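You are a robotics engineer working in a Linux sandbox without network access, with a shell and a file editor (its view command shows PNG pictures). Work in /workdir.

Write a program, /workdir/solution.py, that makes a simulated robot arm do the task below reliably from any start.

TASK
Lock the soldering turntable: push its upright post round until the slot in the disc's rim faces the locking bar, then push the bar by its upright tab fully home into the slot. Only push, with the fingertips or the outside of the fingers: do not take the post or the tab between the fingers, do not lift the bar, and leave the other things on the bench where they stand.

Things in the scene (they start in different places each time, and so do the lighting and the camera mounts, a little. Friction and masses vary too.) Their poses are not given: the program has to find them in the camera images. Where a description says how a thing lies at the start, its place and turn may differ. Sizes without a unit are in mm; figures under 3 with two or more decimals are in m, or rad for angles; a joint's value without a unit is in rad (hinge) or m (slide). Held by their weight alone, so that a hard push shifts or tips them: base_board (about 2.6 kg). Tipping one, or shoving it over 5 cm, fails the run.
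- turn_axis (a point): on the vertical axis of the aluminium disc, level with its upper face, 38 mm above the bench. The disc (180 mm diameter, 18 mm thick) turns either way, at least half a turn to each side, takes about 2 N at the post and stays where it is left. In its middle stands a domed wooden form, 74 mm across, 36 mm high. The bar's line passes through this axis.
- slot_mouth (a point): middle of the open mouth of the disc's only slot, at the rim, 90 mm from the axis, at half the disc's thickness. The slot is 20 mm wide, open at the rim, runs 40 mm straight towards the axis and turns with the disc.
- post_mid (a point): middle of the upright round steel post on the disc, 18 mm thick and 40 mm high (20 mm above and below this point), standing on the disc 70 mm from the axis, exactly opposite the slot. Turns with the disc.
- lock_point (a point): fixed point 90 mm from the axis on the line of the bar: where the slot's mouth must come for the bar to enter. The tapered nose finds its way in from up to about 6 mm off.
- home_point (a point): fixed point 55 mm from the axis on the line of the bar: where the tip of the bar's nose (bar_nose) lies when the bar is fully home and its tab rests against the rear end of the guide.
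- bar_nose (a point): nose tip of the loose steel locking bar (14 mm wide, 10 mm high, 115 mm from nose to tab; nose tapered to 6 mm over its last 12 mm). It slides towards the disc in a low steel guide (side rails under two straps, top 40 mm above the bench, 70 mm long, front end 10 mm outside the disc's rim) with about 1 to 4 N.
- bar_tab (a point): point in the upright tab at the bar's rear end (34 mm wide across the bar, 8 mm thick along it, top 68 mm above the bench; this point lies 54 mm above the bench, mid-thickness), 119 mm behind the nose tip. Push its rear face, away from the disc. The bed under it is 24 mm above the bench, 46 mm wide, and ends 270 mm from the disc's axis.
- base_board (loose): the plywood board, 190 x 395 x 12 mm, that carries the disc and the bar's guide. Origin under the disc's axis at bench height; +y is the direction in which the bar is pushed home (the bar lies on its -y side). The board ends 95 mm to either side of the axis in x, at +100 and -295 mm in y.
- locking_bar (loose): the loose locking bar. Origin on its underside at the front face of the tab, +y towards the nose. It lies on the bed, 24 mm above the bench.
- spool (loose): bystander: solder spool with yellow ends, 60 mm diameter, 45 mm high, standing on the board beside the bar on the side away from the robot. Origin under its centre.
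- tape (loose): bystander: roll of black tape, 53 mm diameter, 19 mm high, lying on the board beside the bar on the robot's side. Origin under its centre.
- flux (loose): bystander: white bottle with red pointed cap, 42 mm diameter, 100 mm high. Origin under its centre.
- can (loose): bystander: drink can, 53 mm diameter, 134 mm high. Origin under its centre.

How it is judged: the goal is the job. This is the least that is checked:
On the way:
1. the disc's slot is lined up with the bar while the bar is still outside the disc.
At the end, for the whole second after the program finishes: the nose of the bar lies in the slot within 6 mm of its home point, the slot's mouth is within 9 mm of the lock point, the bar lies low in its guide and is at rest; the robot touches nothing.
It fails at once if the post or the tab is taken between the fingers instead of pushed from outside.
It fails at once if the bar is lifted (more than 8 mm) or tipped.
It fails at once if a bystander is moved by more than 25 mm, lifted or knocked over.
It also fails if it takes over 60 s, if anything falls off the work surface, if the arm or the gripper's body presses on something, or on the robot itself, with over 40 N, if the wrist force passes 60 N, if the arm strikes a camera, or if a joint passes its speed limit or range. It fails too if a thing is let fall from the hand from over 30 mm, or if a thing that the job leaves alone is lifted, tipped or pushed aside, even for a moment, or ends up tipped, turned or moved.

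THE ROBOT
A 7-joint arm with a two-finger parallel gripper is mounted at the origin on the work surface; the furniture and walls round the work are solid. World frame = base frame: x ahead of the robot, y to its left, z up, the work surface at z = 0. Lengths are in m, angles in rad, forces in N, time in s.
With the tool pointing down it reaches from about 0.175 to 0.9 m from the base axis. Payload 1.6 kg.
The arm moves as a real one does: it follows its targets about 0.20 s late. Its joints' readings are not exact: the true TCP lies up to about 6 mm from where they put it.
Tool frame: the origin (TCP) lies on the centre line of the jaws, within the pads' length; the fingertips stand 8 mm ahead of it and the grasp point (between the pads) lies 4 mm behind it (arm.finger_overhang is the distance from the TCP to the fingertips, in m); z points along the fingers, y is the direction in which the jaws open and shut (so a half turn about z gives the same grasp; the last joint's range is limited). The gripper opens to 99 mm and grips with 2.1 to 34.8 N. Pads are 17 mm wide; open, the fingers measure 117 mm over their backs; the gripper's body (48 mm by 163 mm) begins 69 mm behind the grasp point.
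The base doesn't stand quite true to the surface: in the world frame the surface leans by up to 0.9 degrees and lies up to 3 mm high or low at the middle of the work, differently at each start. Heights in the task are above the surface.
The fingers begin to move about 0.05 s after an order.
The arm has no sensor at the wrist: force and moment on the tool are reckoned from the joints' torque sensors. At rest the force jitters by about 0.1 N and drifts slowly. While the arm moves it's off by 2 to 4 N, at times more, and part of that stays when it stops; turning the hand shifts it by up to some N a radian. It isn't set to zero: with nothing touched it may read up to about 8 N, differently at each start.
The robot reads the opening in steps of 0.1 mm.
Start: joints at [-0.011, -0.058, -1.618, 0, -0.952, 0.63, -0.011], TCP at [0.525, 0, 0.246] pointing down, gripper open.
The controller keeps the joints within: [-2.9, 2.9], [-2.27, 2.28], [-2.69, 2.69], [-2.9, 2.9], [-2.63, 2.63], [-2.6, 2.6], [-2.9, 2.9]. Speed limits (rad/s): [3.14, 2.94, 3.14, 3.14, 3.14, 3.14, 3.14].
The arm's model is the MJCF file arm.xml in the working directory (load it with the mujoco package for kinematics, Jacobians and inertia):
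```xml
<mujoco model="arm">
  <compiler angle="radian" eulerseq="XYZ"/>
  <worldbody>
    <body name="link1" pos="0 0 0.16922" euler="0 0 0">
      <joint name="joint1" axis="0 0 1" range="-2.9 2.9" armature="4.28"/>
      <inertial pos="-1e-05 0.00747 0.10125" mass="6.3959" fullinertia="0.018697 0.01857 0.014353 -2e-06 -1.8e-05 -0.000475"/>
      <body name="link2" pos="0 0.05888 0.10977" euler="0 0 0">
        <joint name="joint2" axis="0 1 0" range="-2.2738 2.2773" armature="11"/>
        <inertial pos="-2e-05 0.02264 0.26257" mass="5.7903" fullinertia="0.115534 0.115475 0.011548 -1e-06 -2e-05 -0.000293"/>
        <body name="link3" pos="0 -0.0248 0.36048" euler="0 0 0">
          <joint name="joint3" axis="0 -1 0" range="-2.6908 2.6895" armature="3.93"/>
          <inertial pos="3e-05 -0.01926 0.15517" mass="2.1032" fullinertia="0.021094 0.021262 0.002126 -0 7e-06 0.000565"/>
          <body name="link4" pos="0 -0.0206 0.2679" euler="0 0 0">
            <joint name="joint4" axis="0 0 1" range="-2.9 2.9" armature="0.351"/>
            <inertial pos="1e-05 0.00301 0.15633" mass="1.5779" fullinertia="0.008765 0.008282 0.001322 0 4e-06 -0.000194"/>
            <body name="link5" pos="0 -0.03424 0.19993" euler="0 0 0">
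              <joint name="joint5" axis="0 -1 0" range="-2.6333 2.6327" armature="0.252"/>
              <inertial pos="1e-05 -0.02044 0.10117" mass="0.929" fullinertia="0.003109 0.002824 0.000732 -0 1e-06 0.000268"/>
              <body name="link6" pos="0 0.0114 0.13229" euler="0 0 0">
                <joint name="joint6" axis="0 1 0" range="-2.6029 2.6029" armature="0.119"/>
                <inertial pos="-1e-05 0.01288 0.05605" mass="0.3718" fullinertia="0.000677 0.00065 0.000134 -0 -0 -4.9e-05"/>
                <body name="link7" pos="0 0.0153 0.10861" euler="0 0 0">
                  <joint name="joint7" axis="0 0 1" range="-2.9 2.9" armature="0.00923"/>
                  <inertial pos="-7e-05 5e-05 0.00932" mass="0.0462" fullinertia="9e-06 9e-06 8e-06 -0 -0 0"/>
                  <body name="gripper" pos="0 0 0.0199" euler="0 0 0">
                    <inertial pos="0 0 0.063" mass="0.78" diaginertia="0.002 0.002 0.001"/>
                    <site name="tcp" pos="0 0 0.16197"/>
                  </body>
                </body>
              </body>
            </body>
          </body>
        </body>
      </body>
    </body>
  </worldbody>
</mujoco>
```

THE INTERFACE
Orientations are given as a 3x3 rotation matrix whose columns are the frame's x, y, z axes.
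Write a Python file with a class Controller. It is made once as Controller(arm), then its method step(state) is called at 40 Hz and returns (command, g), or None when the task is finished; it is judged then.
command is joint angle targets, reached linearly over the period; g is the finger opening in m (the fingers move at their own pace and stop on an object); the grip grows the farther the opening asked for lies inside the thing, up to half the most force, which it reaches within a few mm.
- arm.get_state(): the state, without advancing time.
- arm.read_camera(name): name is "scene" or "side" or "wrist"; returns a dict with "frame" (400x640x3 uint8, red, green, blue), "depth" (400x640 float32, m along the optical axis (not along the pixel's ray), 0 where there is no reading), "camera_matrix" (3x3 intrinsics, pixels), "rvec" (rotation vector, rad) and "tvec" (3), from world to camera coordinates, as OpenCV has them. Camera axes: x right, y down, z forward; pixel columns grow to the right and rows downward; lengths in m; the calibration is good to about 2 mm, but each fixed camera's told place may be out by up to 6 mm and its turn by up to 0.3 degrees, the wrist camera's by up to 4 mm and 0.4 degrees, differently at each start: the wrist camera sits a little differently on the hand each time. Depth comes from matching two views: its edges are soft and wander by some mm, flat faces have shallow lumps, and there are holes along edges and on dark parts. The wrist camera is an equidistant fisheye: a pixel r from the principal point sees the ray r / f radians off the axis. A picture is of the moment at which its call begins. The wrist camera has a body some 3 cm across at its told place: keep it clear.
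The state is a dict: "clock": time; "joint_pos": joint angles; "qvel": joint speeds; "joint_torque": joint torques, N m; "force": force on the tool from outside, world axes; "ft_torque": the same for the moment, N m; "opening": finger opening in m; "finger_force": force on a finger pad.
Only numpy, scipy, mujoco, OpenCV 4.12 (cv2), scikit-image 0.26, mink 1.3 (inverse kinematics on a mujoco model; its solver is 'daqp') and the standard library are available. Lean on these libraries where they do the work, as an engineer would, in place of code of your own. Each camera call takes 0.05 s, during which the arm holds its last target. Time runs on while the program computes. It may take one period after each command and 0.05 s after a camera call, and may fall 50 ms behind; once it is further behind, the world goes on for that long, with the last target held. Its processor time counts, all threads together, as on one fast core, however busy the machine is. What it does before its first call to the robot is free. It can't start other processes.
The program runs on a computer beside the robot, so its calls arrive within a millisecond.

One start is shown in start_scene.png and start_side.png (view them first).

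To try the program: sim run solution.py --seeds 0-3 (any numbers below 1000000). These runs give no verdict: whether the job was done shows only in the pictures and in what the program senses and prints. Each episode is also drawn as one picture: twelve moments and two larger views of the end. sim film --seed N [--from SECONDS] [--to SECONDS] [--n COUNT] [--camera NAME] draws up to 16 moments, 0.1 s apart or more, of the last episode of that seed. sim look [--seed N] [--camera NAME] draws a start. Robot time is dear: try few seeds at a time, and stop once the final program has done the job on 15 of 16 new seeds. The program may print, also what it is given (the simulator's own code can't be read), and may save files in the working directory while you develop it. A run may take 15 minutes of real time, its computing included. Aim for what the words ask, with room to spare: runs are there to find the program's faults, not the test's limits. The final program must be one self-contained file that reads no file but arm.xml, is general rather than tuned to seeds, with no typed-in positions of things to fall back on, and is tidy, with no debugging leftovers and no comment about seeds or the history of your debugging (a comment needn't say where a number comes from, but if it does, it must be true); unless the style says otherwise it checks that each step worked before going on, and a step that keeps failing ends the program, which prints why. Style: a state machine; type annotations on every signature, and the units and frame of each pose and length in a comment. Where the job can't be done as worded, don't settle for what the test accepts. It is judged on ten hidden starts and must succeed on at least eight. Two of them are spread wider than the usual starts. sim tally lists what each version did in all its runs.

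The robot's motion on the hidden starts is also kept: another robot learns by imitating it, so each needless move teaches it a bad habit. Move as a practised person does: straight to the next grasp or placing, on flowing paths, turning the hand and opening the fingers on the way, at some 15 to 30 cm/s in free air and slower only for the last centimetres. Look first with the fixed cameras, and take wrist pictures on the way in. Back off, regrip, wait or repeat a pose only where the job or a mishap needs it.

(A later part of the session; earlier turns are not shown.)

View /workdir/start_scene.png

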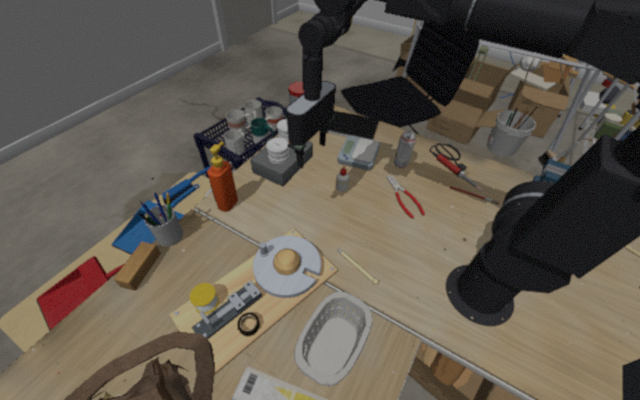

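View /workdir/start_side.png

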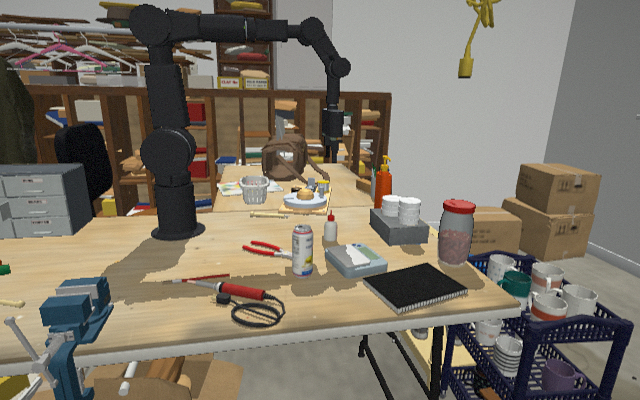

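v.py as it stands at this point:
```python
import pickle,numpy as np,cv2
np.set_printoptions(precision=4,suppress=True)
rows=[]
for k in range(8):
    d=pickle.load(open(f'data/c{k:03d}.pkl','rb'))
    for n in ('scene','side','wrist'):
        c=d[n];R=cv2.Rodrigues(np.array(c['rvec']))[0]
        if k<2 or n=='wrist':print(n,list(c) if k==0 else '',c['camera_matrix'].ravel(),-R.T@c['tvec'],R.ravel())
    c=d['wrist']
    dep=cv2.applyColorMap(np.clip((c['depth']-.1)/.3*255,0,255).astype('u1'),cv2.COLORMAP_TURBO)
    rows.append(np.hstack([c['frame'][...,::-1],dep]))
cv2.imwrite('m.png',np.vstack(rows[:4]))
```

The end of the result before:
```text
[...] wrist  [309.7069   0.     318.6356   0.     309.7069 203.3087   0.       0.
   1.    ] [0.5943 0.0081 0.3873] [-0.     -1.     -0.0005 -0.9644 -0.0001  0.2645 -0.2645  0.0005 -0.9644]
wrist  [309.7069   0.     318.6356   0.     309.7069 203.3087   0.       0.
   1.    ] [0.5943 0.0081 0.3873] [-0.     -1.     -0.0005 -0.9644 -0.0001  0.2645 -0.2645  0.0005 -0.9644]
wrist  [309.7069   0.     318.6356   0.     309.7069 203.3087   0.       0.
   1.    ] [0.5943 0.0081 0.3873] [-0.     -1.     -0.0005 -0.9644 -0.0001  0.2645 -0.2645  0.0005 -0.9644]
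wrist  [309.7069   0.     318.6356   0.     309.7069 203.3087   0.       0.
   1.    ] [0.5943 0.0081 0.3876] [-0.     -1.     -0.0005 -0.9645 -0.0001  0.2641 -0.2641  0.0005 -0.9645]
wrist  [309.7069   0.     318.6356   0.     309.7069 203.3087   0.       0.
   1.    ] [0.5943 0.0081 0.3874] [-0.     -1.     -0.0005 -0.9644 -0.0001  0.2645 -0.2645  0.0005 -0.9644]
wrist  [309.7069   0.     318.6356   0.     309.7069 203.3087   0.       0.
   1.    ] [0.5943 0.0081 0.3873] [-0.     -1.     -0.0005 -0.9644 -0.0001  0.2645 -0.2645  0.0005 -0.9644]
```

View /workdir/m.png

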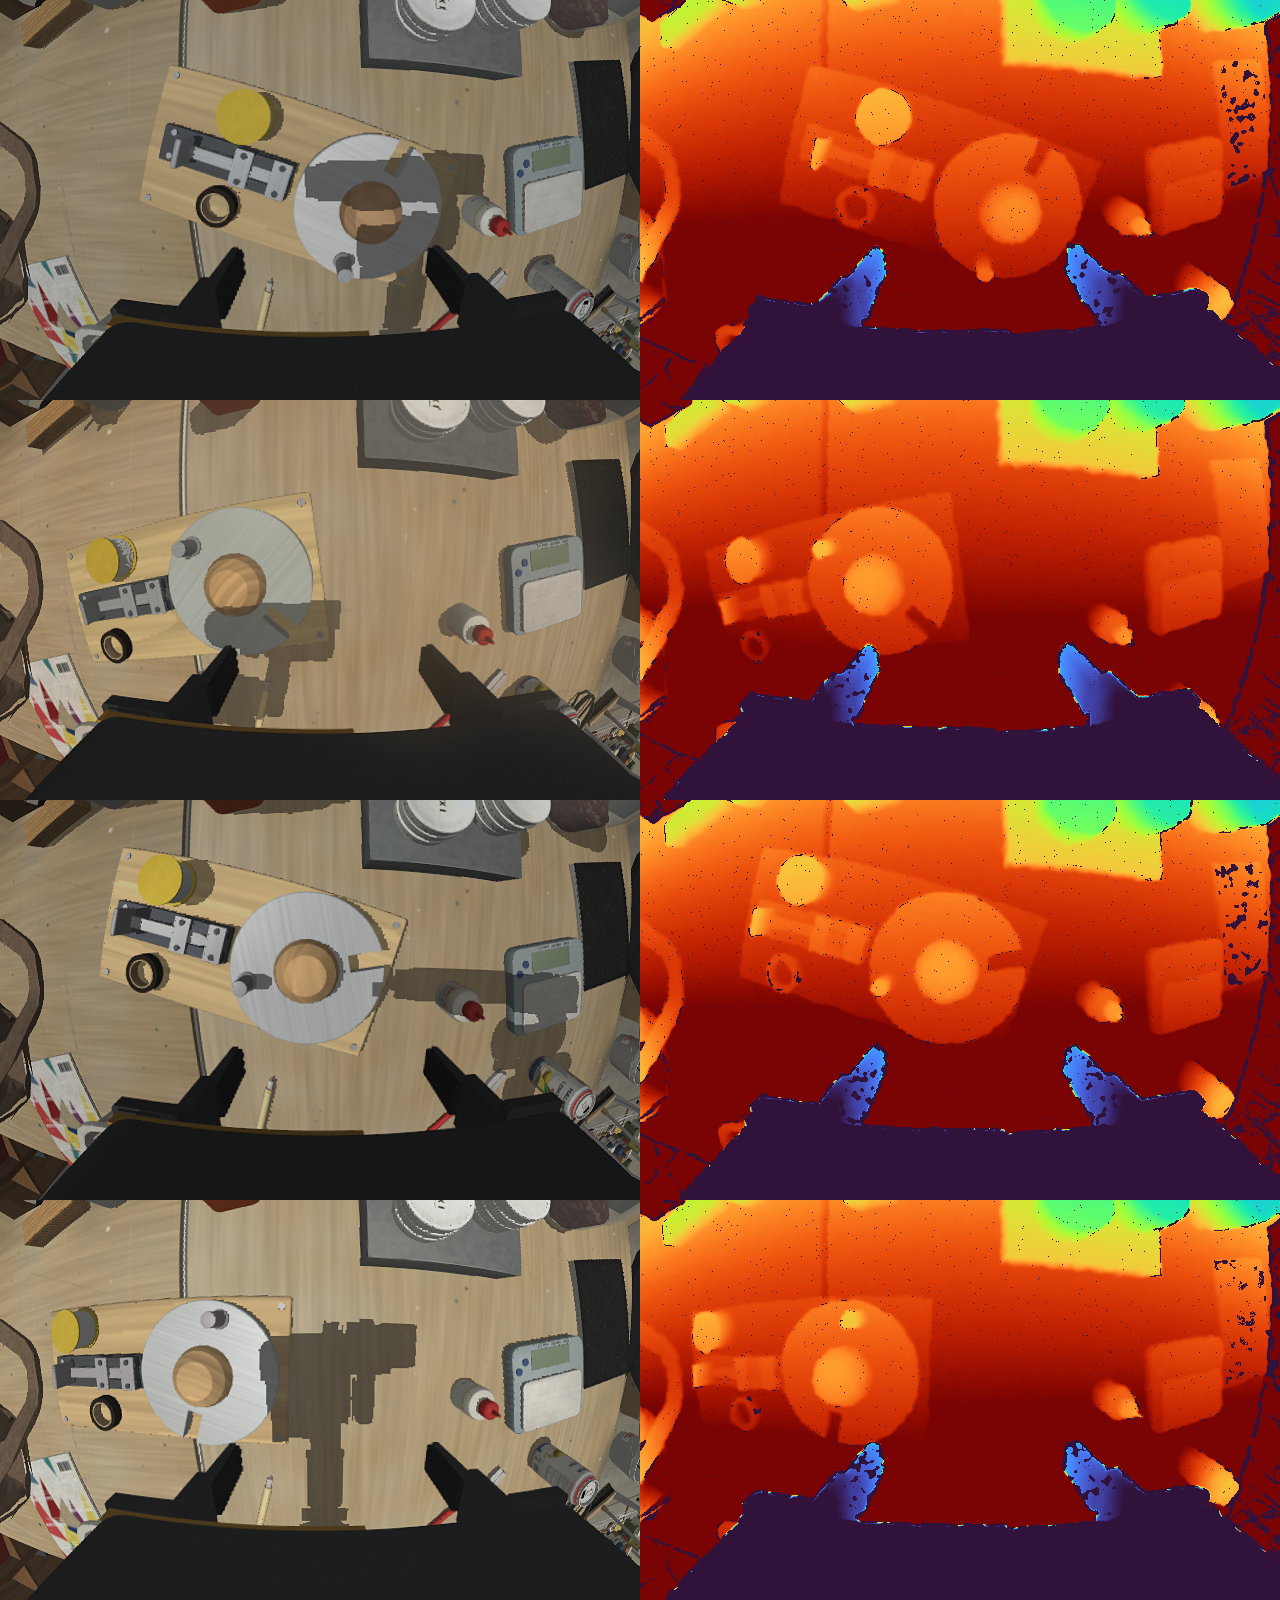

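```bash
cd /workdir; cat > u.py <<'E'
import pickle,numpy as np,cv2
np.set_printoptions(precision=4,suppress=True,linewidth=150)
def cloud(c,fish):
    K=c['camera_matrix'];v,u=np.mgrid[:400,:640]
    x=(u-K[0,2])/K[0,0];y=(v-K[1,2])/K[1,1]
    if fish:
        r=np.hypot(x,y)+1e-9;s=np.tan(np.minimum(r,1.4))/r;x=x*s;y=y*s
    P=np.dstack([x,y,np.ones_like(x)])*c['depth'][...,None]
    R=cv2.Rodrigues(np.array(c['rvec']))[0]
    W=(P-c['tvec'])@R
    m=c['depth']>0
    return W[m],c['frame'][m]
def top(P,C,x0=.25,x1=.8,y0=-.15,y1=.5,res=.001,sz=2):
    o=np.argsort(P[:,2]);P=P[o];C=C[o]
    m=P[:,2]<.16;P=P[m];C=C[m]
    H=np.zeros((int((x1-x0)/res),int((y1-y0)/res),3),'u1');G=H.copy()
    i=((x1-P[:,0])/res).astype(int);j=((y1-P[:,1])/res).astype(int)
    m=(i>=0)&(j>=0)&(i<H.shape[0]-sz)&(j<H.shape[1]-sz)
    col=cv2.applyColorMap(np.clip((P[m,2]+.01)/.1*255,0,255).astype('u1')[:,None],cv2.COLORMAP_TURBO)[:,0]
    for a in range(sz):
        for b in range(sz):
            H[i[m]+a,j[m]+b]=col;G[i[m]+a,j[m]+b]=C[m][:,::-1]
    return H,G
E
cat > v.py <<'E'
from u import *
rows=[]
for k in (0,3,5):
    d=pickle.load(open(f'data/c{k:03d}.pkl','rb'))
    a=top(*cloud(d['scene'],0),sz=3);b=top(*cloud(d['wrist'],1))
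    rows.append(np.hstack([a[0],b[0],b[1]]))
cv2.imwrite('m.png',np.vstack(rows))
E
python v.py
```

View /workdir/m.png

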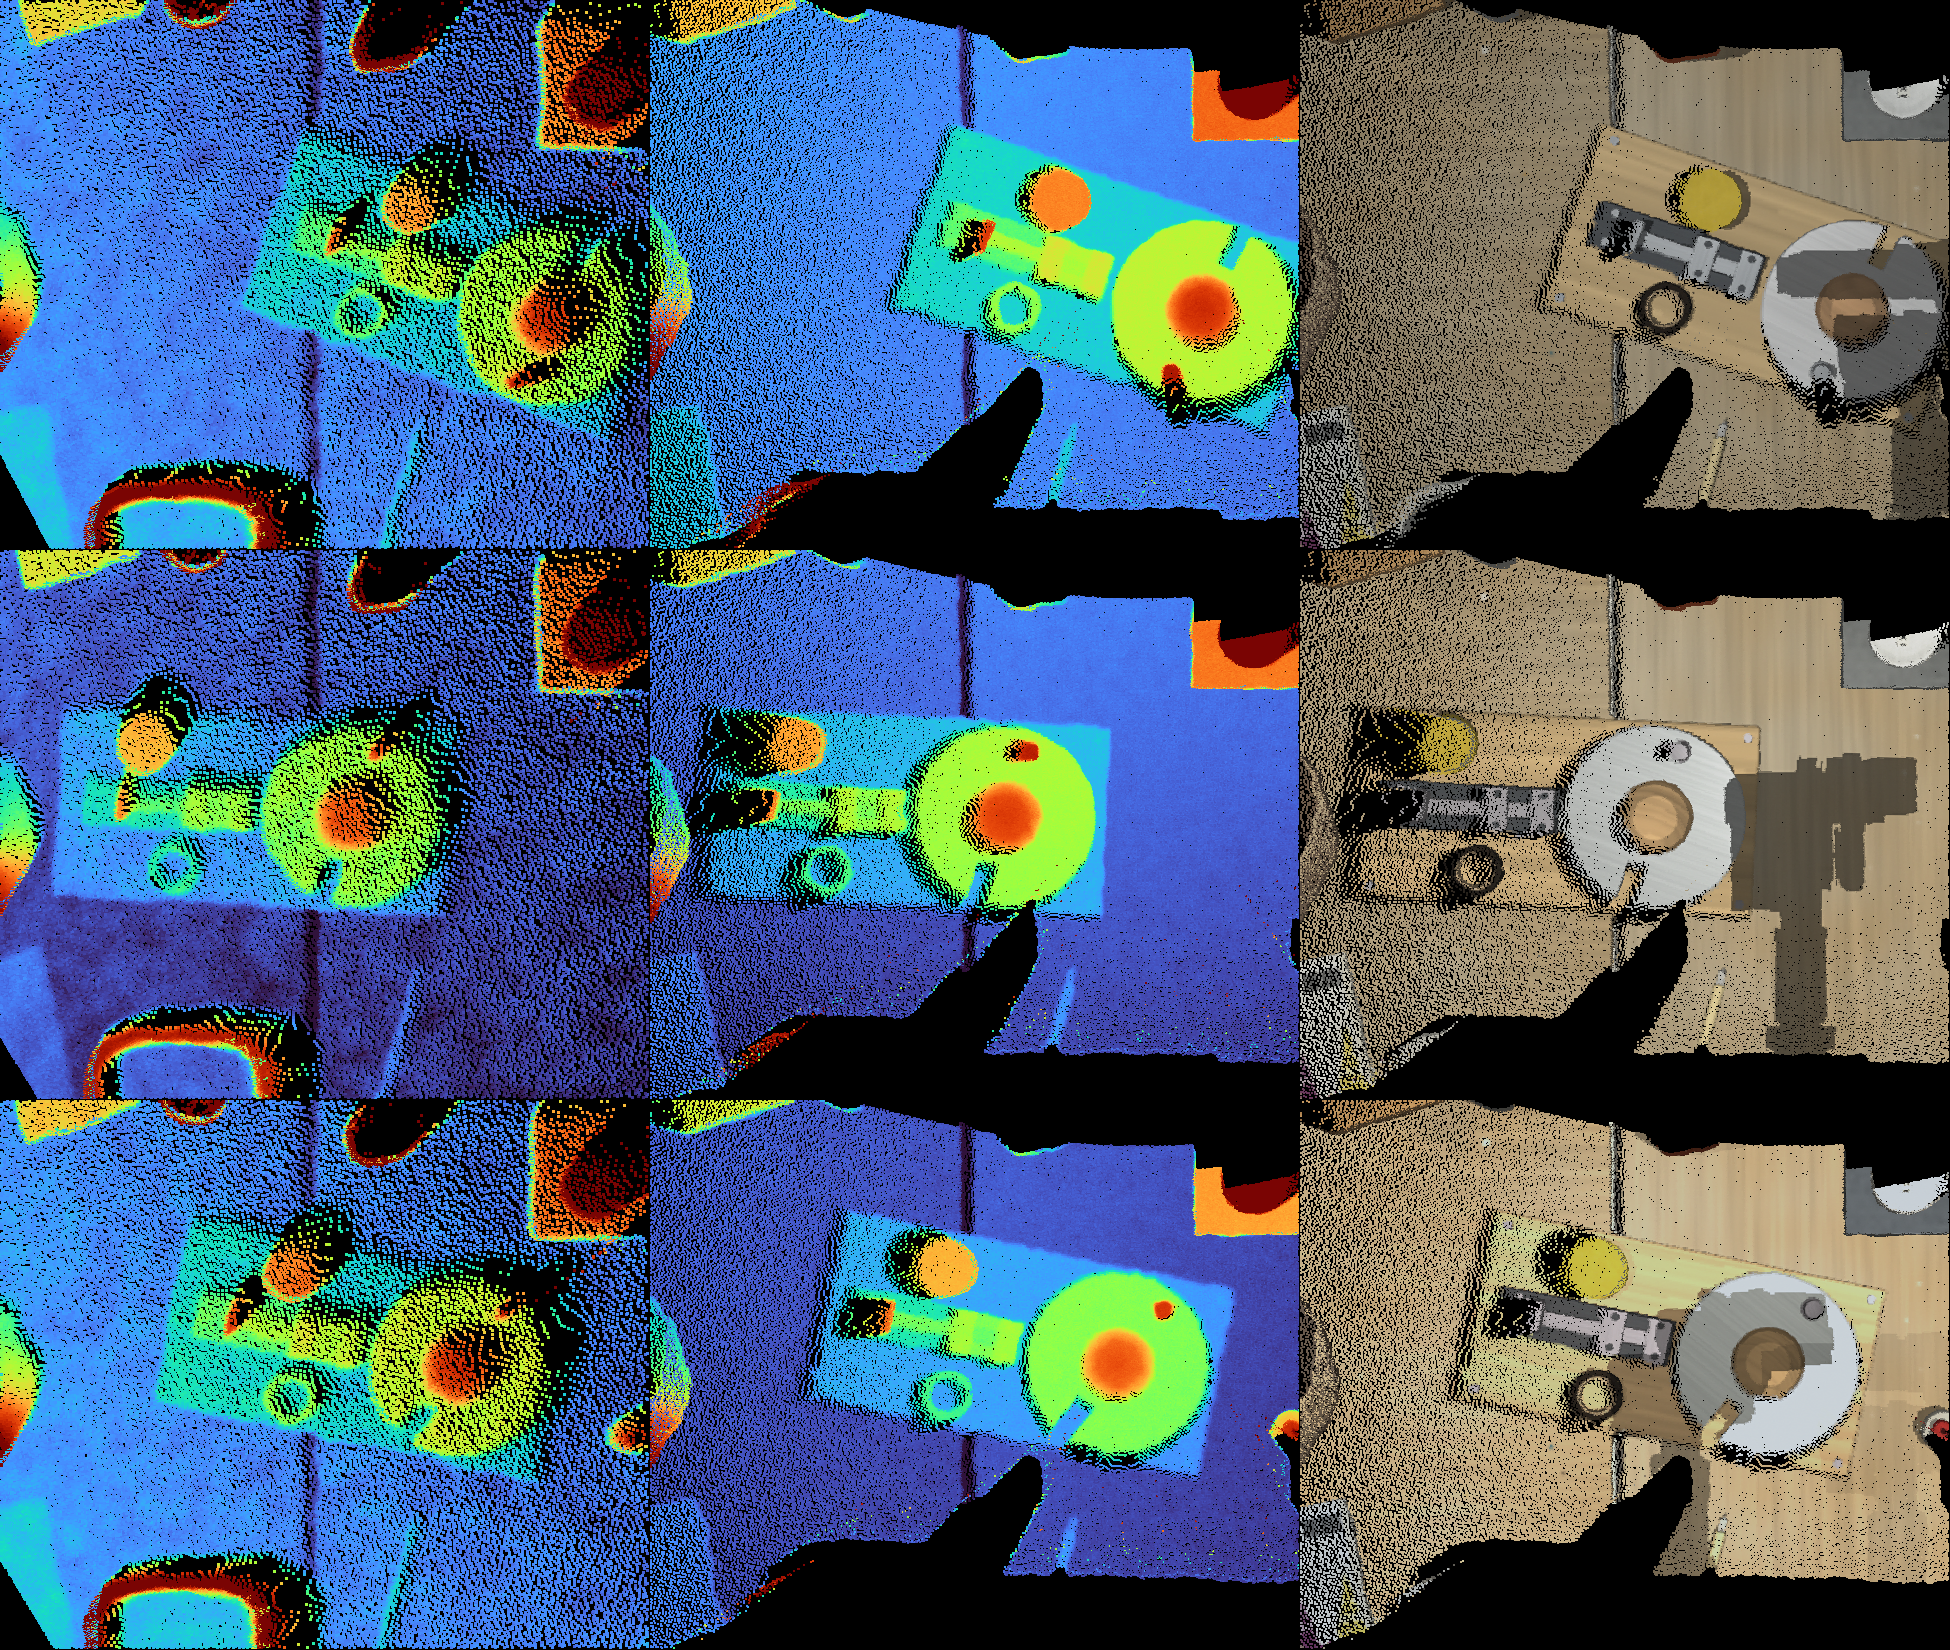

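```bash
cd /workdir; cat > probe.py <<'E'
import numpy as np, pickle, mujoco
from scipy.spatial.transform import Rotation as Ro
class Controller:
    def __init__(s, arm):
        s.arm=arm; s.m=mujoco.MjModel.from_xml_path('arm.xml'); s.d=mujoco.MjData(s.m); s.g=None; s.log=[]; s.pics=[]
    def fk(s,q):
        s.d.qpos[:]=q; mujoco.mj_kinematics(s.m,s.d); mujoco.mj_comPos(s.m,s.d); return s.d.site_xpos[0].copy(), s.d.site_xmat[0].reshape(3,3).copy()
    def ik(s,q,p,R):
        for i in range(4):
            a,b=s.fk(q);J=np.zeros((6,7));mujoco.mj_jacSite(s.m,s.d,J[:3],J[3:],0)
            q=q+np.linalg.pinv(J)@np.r_[p-a,Ro.from_matrix(R@b.T).as_rotvec()]
        return q
    def run(s):
        q=s.st['joint_pos'].copy();p,R0=s.fk(q);print(p,R0,s.arm.finger_overhang);y=0
        for P,Y,T in [((.5,.2,.13),0,1.2),((.33,.42,.45),1.0,2),((.33,.42,.45),-.55,1.2)]:
            P=np.array(P)
            for k in range(1,int(T*40)+25):
                u=min(k/int(T*40),1);u=u**3*(10-15*u+6*u*u)
                q=s.ik(q,p+(P-p)*u,Ro.from_euler('z',y+(Y-y)*u).as_matrix()@R0)
                s.log.append((s.st,p+(P-p)*u,s.fk(s.st['joint_pos'])[0],q))
                yield q,0.
            p,y=P,Y
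            s.pics.append({'st':s.st,**{n:s.arm.read_camera(n) for n in ('wrist','scene','side')}})
        pickle.dump((s.log,s.pics),open('data/probe.pkl','wb'))
    def step(s,st):
        s.st=st
        if s.g is None:s.g=s.run()
        return next(s.g,None)
E
sim run probe.py --seeds 3-3; cat > v.py <<'E'
from u import *
log,pics=pickle.load(open('data/probe.pkl','rb'))
for st,c,m,q in log[:75:3]:print(round(st['clock'],3),c,m,st['force'],st['opening'])
cv2.imwrite('m.png',np.vstack([np.hstack([p[n]['frame'][...,::-1] for n in ('wrist','scene','side')]) for p in pics]))
E
python v.py; ls pics
```

View /workdir/m.png

```text
seed 3: ran (7.95 s)
  peaks (forces smoothed over 0.04 s; joint_speed as a share of its limit): {'wrist_N': 0.73, 'joint_speed': 0.72}
  printed:
    [5.24585656e-01 3.85263360e-05 2.45837178e-01] [[-9.99999015e-01 -8.39850492e-07 -1.40328729e-03]
     [-9.50044883e-07  9.99999997e-01  7.85252312e-05]
     [ 1.40328722e-03  7.85264871e-05 -9.99999012e-01]] 0.008
seed 3 drawn, picture: /workdir/pics/film_9_3.png
1 run
0.0 [0.5246 0.0001 0.2458] [0.5246 0.     0.2458] [1.883  0.5441 1.2534] 0.099099
0.075 [0.5245 0.0011 0.2452] [0.5246 0.     0.2458] [1.8811 0.5244 1.2242] 0.097163
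0.15 [0.524 0.005 0.243] [0.5246 0.     0.2458] [1.8756 0.5094 1.2597] 0.082522
0.225 [0.523  0.0129 0.2384] [0.5245 0.0006 0.2455] [1.6481 0.2684 1.487 ] 0.063404
0.3 [0.5215 0.0254 0.2312] [0.5242 0.003  0.244 ] [1.8429 0.0076 1.7203] 0.04356
0.375 [0.5194 0.042  0.2215] [0.5237 0.0085 0.2407] [ 2.0501 -0.6982  1.1995] 0.023353
0.45 [0.517  0.0621 0.2099] [0.5228 0.0177 0.2354] [ 1.7591 -0.8073  1.0336] 0.00605
0.525 [0.5142 0.0845 0.1969] [0.5213 0.0309 0.2281] [ 1.7728 -1.9006  1.4163] 0.00121
0.6 [0.5113 0.1078 0.1834] [0.5194 0.0476 0.2188] [ 1.5542 -1.411   0.9497] 0.000484
0.675 [0.5085 0.1307 0.1702] [0.5172 0.0671 0.2077] [ 1.8694 -0.795   0.3044] 0.000484
0.75 [0.5059 0.1517 0.158 ] [0.5146 0.0885 0.1953] [ 2.3693 -0.644  -0.2811] 0.000484
0.825 [0.5037 0.1696 0.1476] [0.5118 0.1105 0.1824] [ 2.0324 -0.1924 -0.399 ] 0.000484
0.9 [0.502  0.1834 0.1396] [0.509  0.1319 0.1698] [ 1.8658 -0.3147 -0.703 ] 0.000484
0.975 [0.5009 0.1929 0.1341] [0.5062 0.1514 0.1582] [ 1.987   0.2071 -0.4158] 0.000484
1.05 [0.5002 0.1981 0.1311] [0.5037 0.168  0.1483] [ 2.1161 -0.2806 -0.8287] 0.000484
1.125 [0.5    0.1999 0.1301] [0.5016 0.1809 0.1404] [ 2.3841  0.0626 -0.5907] 0.000484
1.2 [0.5  0.2  0.13] [0.5004 0.1897 0.1352] [ 1.1913 -0.4085 -0.5879] 0.000484
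1.275 [0.5  0.2  0.13] [0.5    0.1947 0.1324] [ 1.3613 -0.1666  0.0011] 0.000484
1.35 [0.5  0.2  0.13] [0.5    0.1972 0.1313] [ 1.6104 -0.5293  0.3609] 0.000484
1.425 [0.5  0.2  0.13] [0.5002 0.1983 0.131 ] [ 1.957  -0.5105  0.2999] 0.000484
1.5 [0.5  0.2  0.13] [0.5003 0.1988 0.1309] [ 1.7358 -0.7506  0.2673] 0.000484
1.575 [0.5  0.2  0.13] [0.5003 0.1991 0.1308] [ 1.6742 -0.7974  0.3914] 0.000484
1.65 [0.5  0.2  0.13] [0.5003 0.1993 0.1306] [ 1.5439 -0.7048  0.2642] 0.000484
1.725 [0.5  0.2  0.13] [0.5002 0.1995 0.1303] [ 1.4532 -0.7257  0.3714] 0.000484
1.8 [0.5  0.2  0.13] [0.5001 0.1996 0.1302] [ 1.5045 -0.7952  0.362 ] 0.000484
film_9_3.png
look_1.png
look_2.png
look_3.png
look_4.png
look_5.png
look_6.png
look_7.png
```

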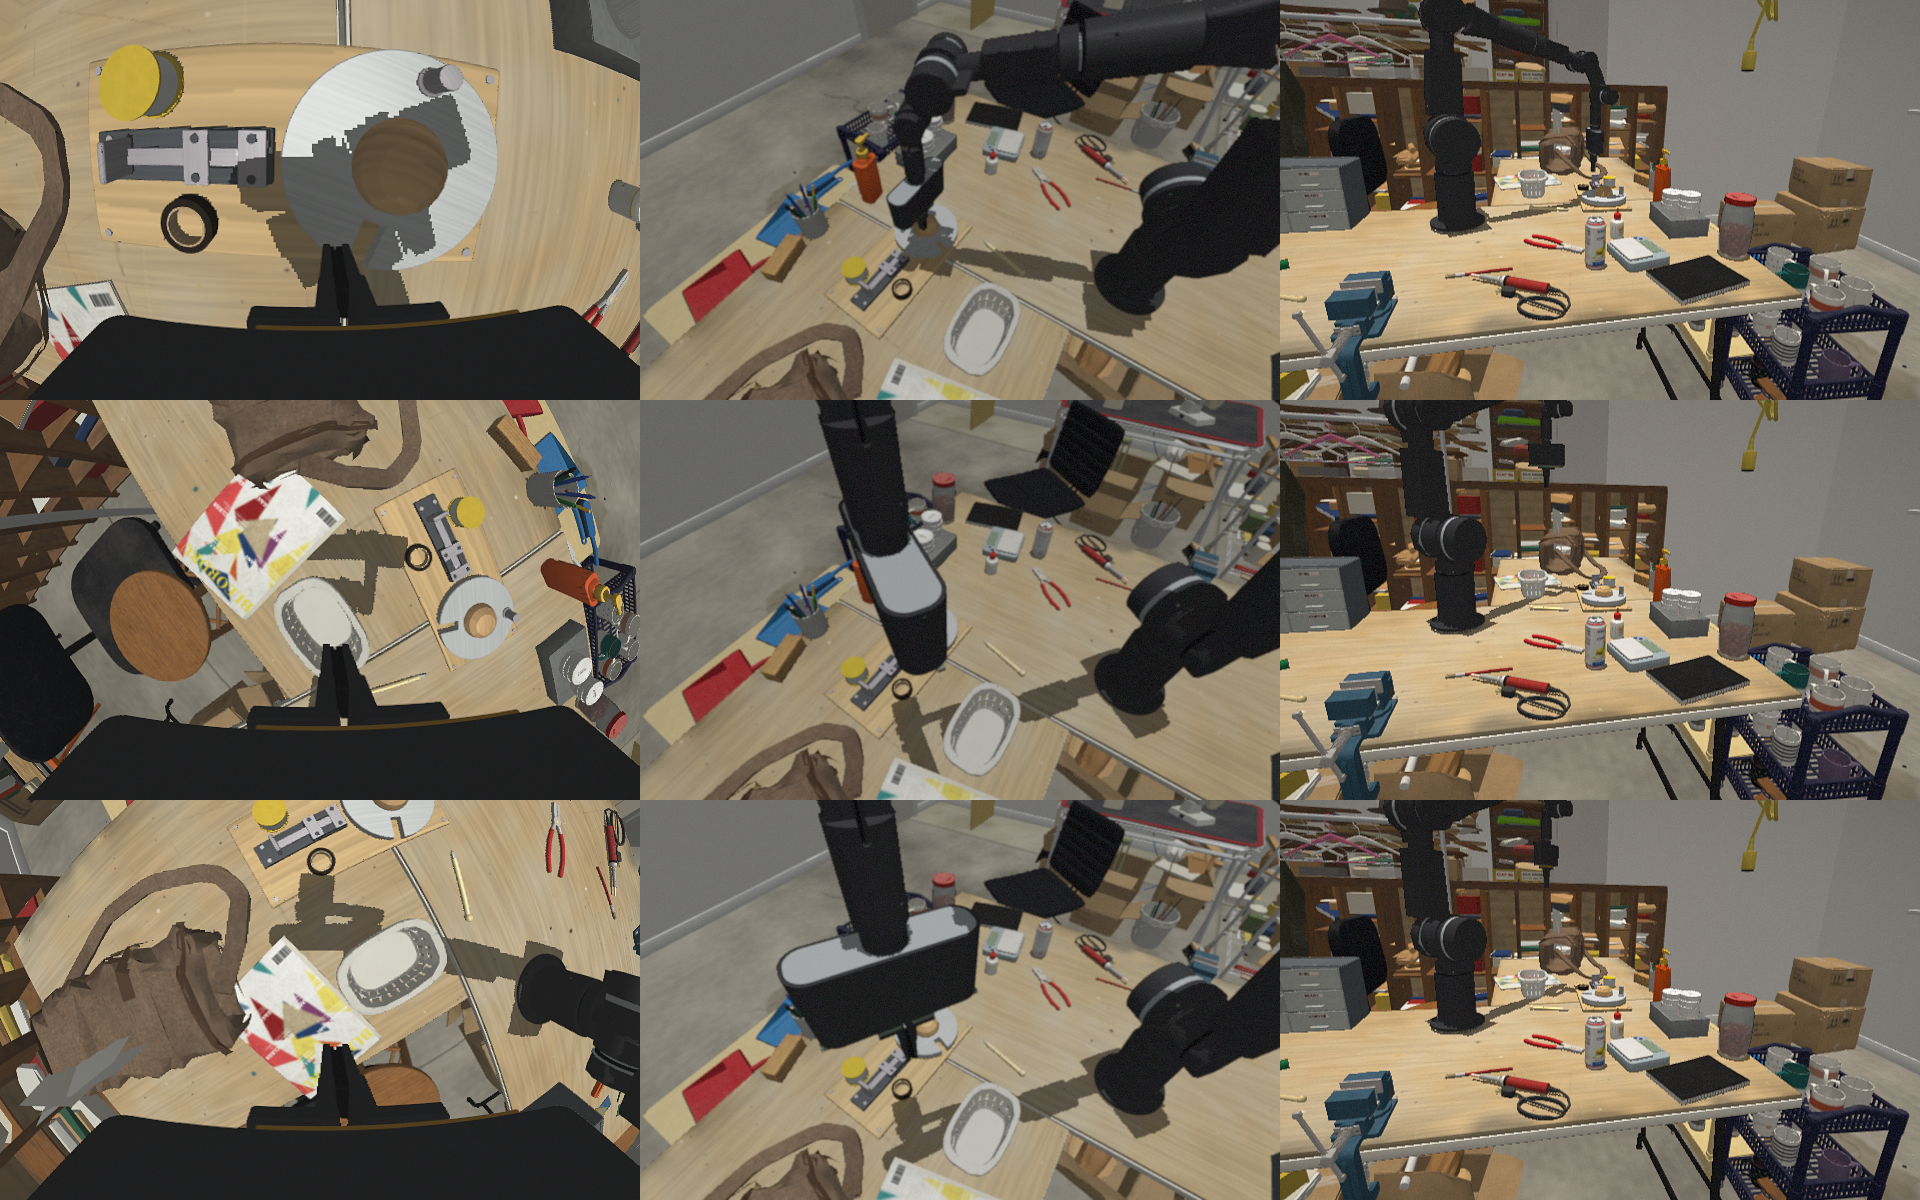

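```bash
cd /workdir; cat > v.py <<'E'
from u import *
import mujoco
m=mujoco.MjModel.from_xml_path('arm.xml');D=mujoco.MjData(m)
def fk(q):
    D.qpos[:]=q;mujoco.mj_kinematics(m,D);return D.site_xpos[0].copy(),D.site_xmat[0].reshape(3,3).copy()
log,pics=pickle.load(open('data/probe.pkl','rb'))
for p in pics[:2]:
    t,R=fk(p['st']['joint_pos']);c=p['wrist'];Rc=cv2.Rodrigues(np.array(c['rvec']))[0]
    print('cam in tool',R.T@(-Rc.T@c['tvec']-t),(Rc@R).ravel())
    P,C=cloud(c,1);T=(P-t)@R*1000
    for z in range(14,-70,-4):
        k=(abs(T[:,2]-z)<2)&(abs(T[:,0])<40)&(abs(T[:,1])<60)
        if k.sum()>5:print(z,k.sum(),np.percentile(T[k,0],[5,50,95]),np.percentile(T[k,1],[1,50,99]))
for k in range(8):
    d=pickle.load(open(f'data/c{k:03d}.pkl','rb'))
    t,R=fk(d['st']['joint_pos']);P,C=cloud(d['wrist'],1);T=(P-t)@R*1000
    for s in(-1,1):
        q=(T[:,2]>-10)&(T[:,2]<12)&(abs(T[:,0])<30)&(abs(T[:,1]-s*54)<20)
        print(k,s,q.sum(),np.median(T[q],0),np.percentile(T[q,2],97),end=' | ')
    print()
ims=[]
for P in (cloud(pics[0]['scene'],0)[0],cloud(pics[1]['wrist'],1)[0]):
    P=P[np.argsort(P[:,2])];P=P[(P[:,2]<.3)]
    H=np.zeros((800,1100,3),'u1');i=((.95-P[:,0])*1000).astype(int);j=((.7-P[:,1])*1000).astype(int)
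    k=(i>=0)&(j>=0)&(i<797)&(j<1097)
    col=cv2.applyColorMap(np.clip(P[k,2]/.25*255,0,255).astype('u1')[:,None],cv2.COLORMAP_TURBO)[:,0]
    for a in range(3):
        for b in range(3):H[i[k]+a,j[k]+b]=col
    H[50::100]=255;H[:,::100]=255
    for z in range(0,251,25):cv2.putText(H,str(z),(z*4,790),0,.7,tuple(map(int,cv2.applyColorMap(np.uint8([[z*255//250]]),cv2.COLORMAP_TURBO)[0,0])),2)
    ims.append(H)
cv2.imwrite('m.png',np.vstack(ims))
cv2.imwrite('m2.png',np.hstack([cv2.resize(pics[1]['wrist']['frame'][220:350,240:460,::-1]*np.uint8(1),None,fx=4,fy=4),cv2.resize(pics[2]['side']['frame'][0:130,200:350,::-1],None,fx=4,fy=4)]))
E
python v.py
```

View /workdir/m.png

View /workdir/pics/film_9_3.png

```text
cam in tool [-0.0696  0.008  -0.1416] [ 0.     -1.      0.0004  0.9648 -0.0001 -0.2631  0.2631  0.0004  0.9648]
14 13 [-3.0181  0.2749 11.2999] [-10.4394   0.7644   8.7167]
10 11 [-5.3869 -3.0088 21.8992] [-28.9489   5.2669   7.2601]
6 17 [-6.6549 -4.4955  4.3176] [-10.5332  -0.4356   6.7762]
2 41 [-8.2327 -7.0686 -5.0804] [-8.4019  1.4204  7.765 ]
-2 91 [-8.252  -7.1981  1.1332] [-8.9414  0.6169 12.8194]
-6 100 [-8.0446 -7.2063 -4.4643] [-8.7158 -0.0389  6.9704]
-10 100 [-7.6893 -7.1552 -5.418 ] [-7.5496  0.0151  9.2842]
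-14 109 [-7.918  -7.197   7.0689] [-8.5669  0.1339  8.8937]
-18 89 [-7.7293 -7.1062 12.3668] [-11.5988  -0.4209   8.9144]
-22 88 [-7.9563 -7.1067 -5.3513] [-9.5222 -0.9326 11.6083]
-26 129 [-8.501  -7.2328 -2.6265] [-10.1531  -0.8685   8.3688]
-30 92 [-9.9804 -7.7082 -4.4593] [-9.4316 -1.5519  8.3997]
-34 175 [-11.0924  -5.7646   8.335 ] [-7.9729 -1.1795 24.6415]
-38 364 [-12.794   -3.2906   5.8743] [-9.8231 -2.4294  8.3409]
-42 224 [-13.0043 -12.0302   2.2175] [-39.1412  -3.6163  15.0897]
-46 223 [-13.0806 -12.2089   1.5387] [-21.4962  -3.5423  16.4373]
-50 251 [-13.1446 -12.3181  -0.8351] [-38.6428   0.8169  29.9219]
-54 274 [-13.176  -12.4562  -2.3863] [-49.2171  -3.7807  32.2536]
-58 157 [-13.698  -12.6239  -5.2084] [-46.8069  -4.6015  30.1058]
-62 121 [-15.9507 -13.0205  -6.3087] [-51.6796  -3.8573  39.6791]
-66 276 [-18.3448 -17.1747  -9.8489] [-52.9194  -3.9105  50.7265]
cam in tool [-0.0696  0.008  -0.1416] [ 0.     -1.      0.0004  0.9648 -0.0001 -0.2631  0.2631  0.0004  0.9648]
14 12 [-3.4279 -1.1227 34.1166] [-11.0686  -0.2556  44.6264]
10 17 [-6.1777 -4.126   8.8309] [-13.4213  -0.1559   6.8278]
6 18 [-7.5676 -5.5021  4.7526] [-7.6396  2.5006  6.8618]
2 44 [-7.9851 -7.0298  5.9714] [-11.6949   1.0662   8.2922]
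-2 88 [-8.032  -7.285  -4.3066] [-10.12     0.5279   6.0234]
-6 117 [-7.8876 -7.034  -3.7305] [-8.6269 -1.1724  8.9234]
-10 95 [-7.6806 -7.0162  0.0215] [-20.4339  -1.4831   8.9264]
-14 100 [-7.507  -6.9818 -1.2954] [-14.4498  -2.019    7.4842]
-18 92 [-7.596  -7.1004 -0.2394] [-12.3542  -0.7243   8.8573]
-22 136 [-7.8305 -7.2702 -5.6113] [-8.8673 -0.0766  8.8327]
-26 126 [-8.0674 -7.3915 10.429 ] [-31.1328  -1.7203  24.6569]
-30 94 [-9.3015 -7.2229  6.657 ] [-10.4879  -1.7429  22.9376]
-34 147 [-11.2646  -6.3111   4.34  ] [-21.7042  -1.1552  15.9737]
-38 286 [-12.782   -5.0504   6.1195] [-30.1821  -2.6953  21.293 ]
-42 221 [-13.1306 -12.0722   1.6776] [-28.0431  -3.4675  27.0714]
-46 221 [-13.0481 -12.3857   0.1549] [-29.2137  -3.4273  26.2867]
-50 213 [-13.2234 -12.4133  -1.5159] [-44.0609  -3.8466   9.0175]
-54 266 [-13.3788 -12.542   -2.3086] [-52.9097  -3.7804  32.3424]
-58 195 [-13.7183 -12.6513  -4.4379] [-55.2246  -4.2441  39.5397]
-62 133 [-15.7231 -13.4617  -5.637 ] [-56.4279  -3.7607  53.0793]
-66 296 [-18.2841 -17.2124  -9.5752] [-55.614   -3.6133  52.4784]
0 -1 410 [ -1.2611 -51.8766  -2.8964] 9.043299837782794 | 0 1 290 [-1.8418 49.2857 -3.6794] 8.023843056907669 | 
1 -1 391 [ -1.635  -47.1477  -4.2039] 7.392867364933623 | 1 1 297 [-1.4213 53.0545 -2.7643] 9.908518030823183 | 
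2 -1 395 [ -0.3074 -50.9126  -3.615 ] 9.19164639865412 | 2 1 333 [-2.3302 49.6582 -2.9837] 8.022825884287359 | 
3 -1 316 [ -1.4194 -50.4606  -2.8894] 8.777917343597341 | 3 1 290 [-4.7235 50.8277 -2.815 ] 9.690152583121103 | 
4 -1 479 [ -3.5976 -50.2984  -1.4557] 9.160614899280581 | 4 1 415 [-4.9102 50.2265 -1.9912] 9.471411249572403 | 
5 -1 502 [ -5.3913 -51.5513  -1.9172] 10.469668815242892 | 5 1 398 [-6.841  49.373  -2.1924] 9.61404095940892 | 
6 -1 320 [ -2.0676 -51.7964  -3.7121] 8.307471381900898 | 6 1 232 [-4.8035 49.8053 -3.2929] 9.828928273523967 | 
7 -1 342 [ -3.8295 -49.5694  -3.1481] 9.368161036286313 | 7 1 337 [-3.877  51.4014 -4.0519] 8.15674249255244 |
```

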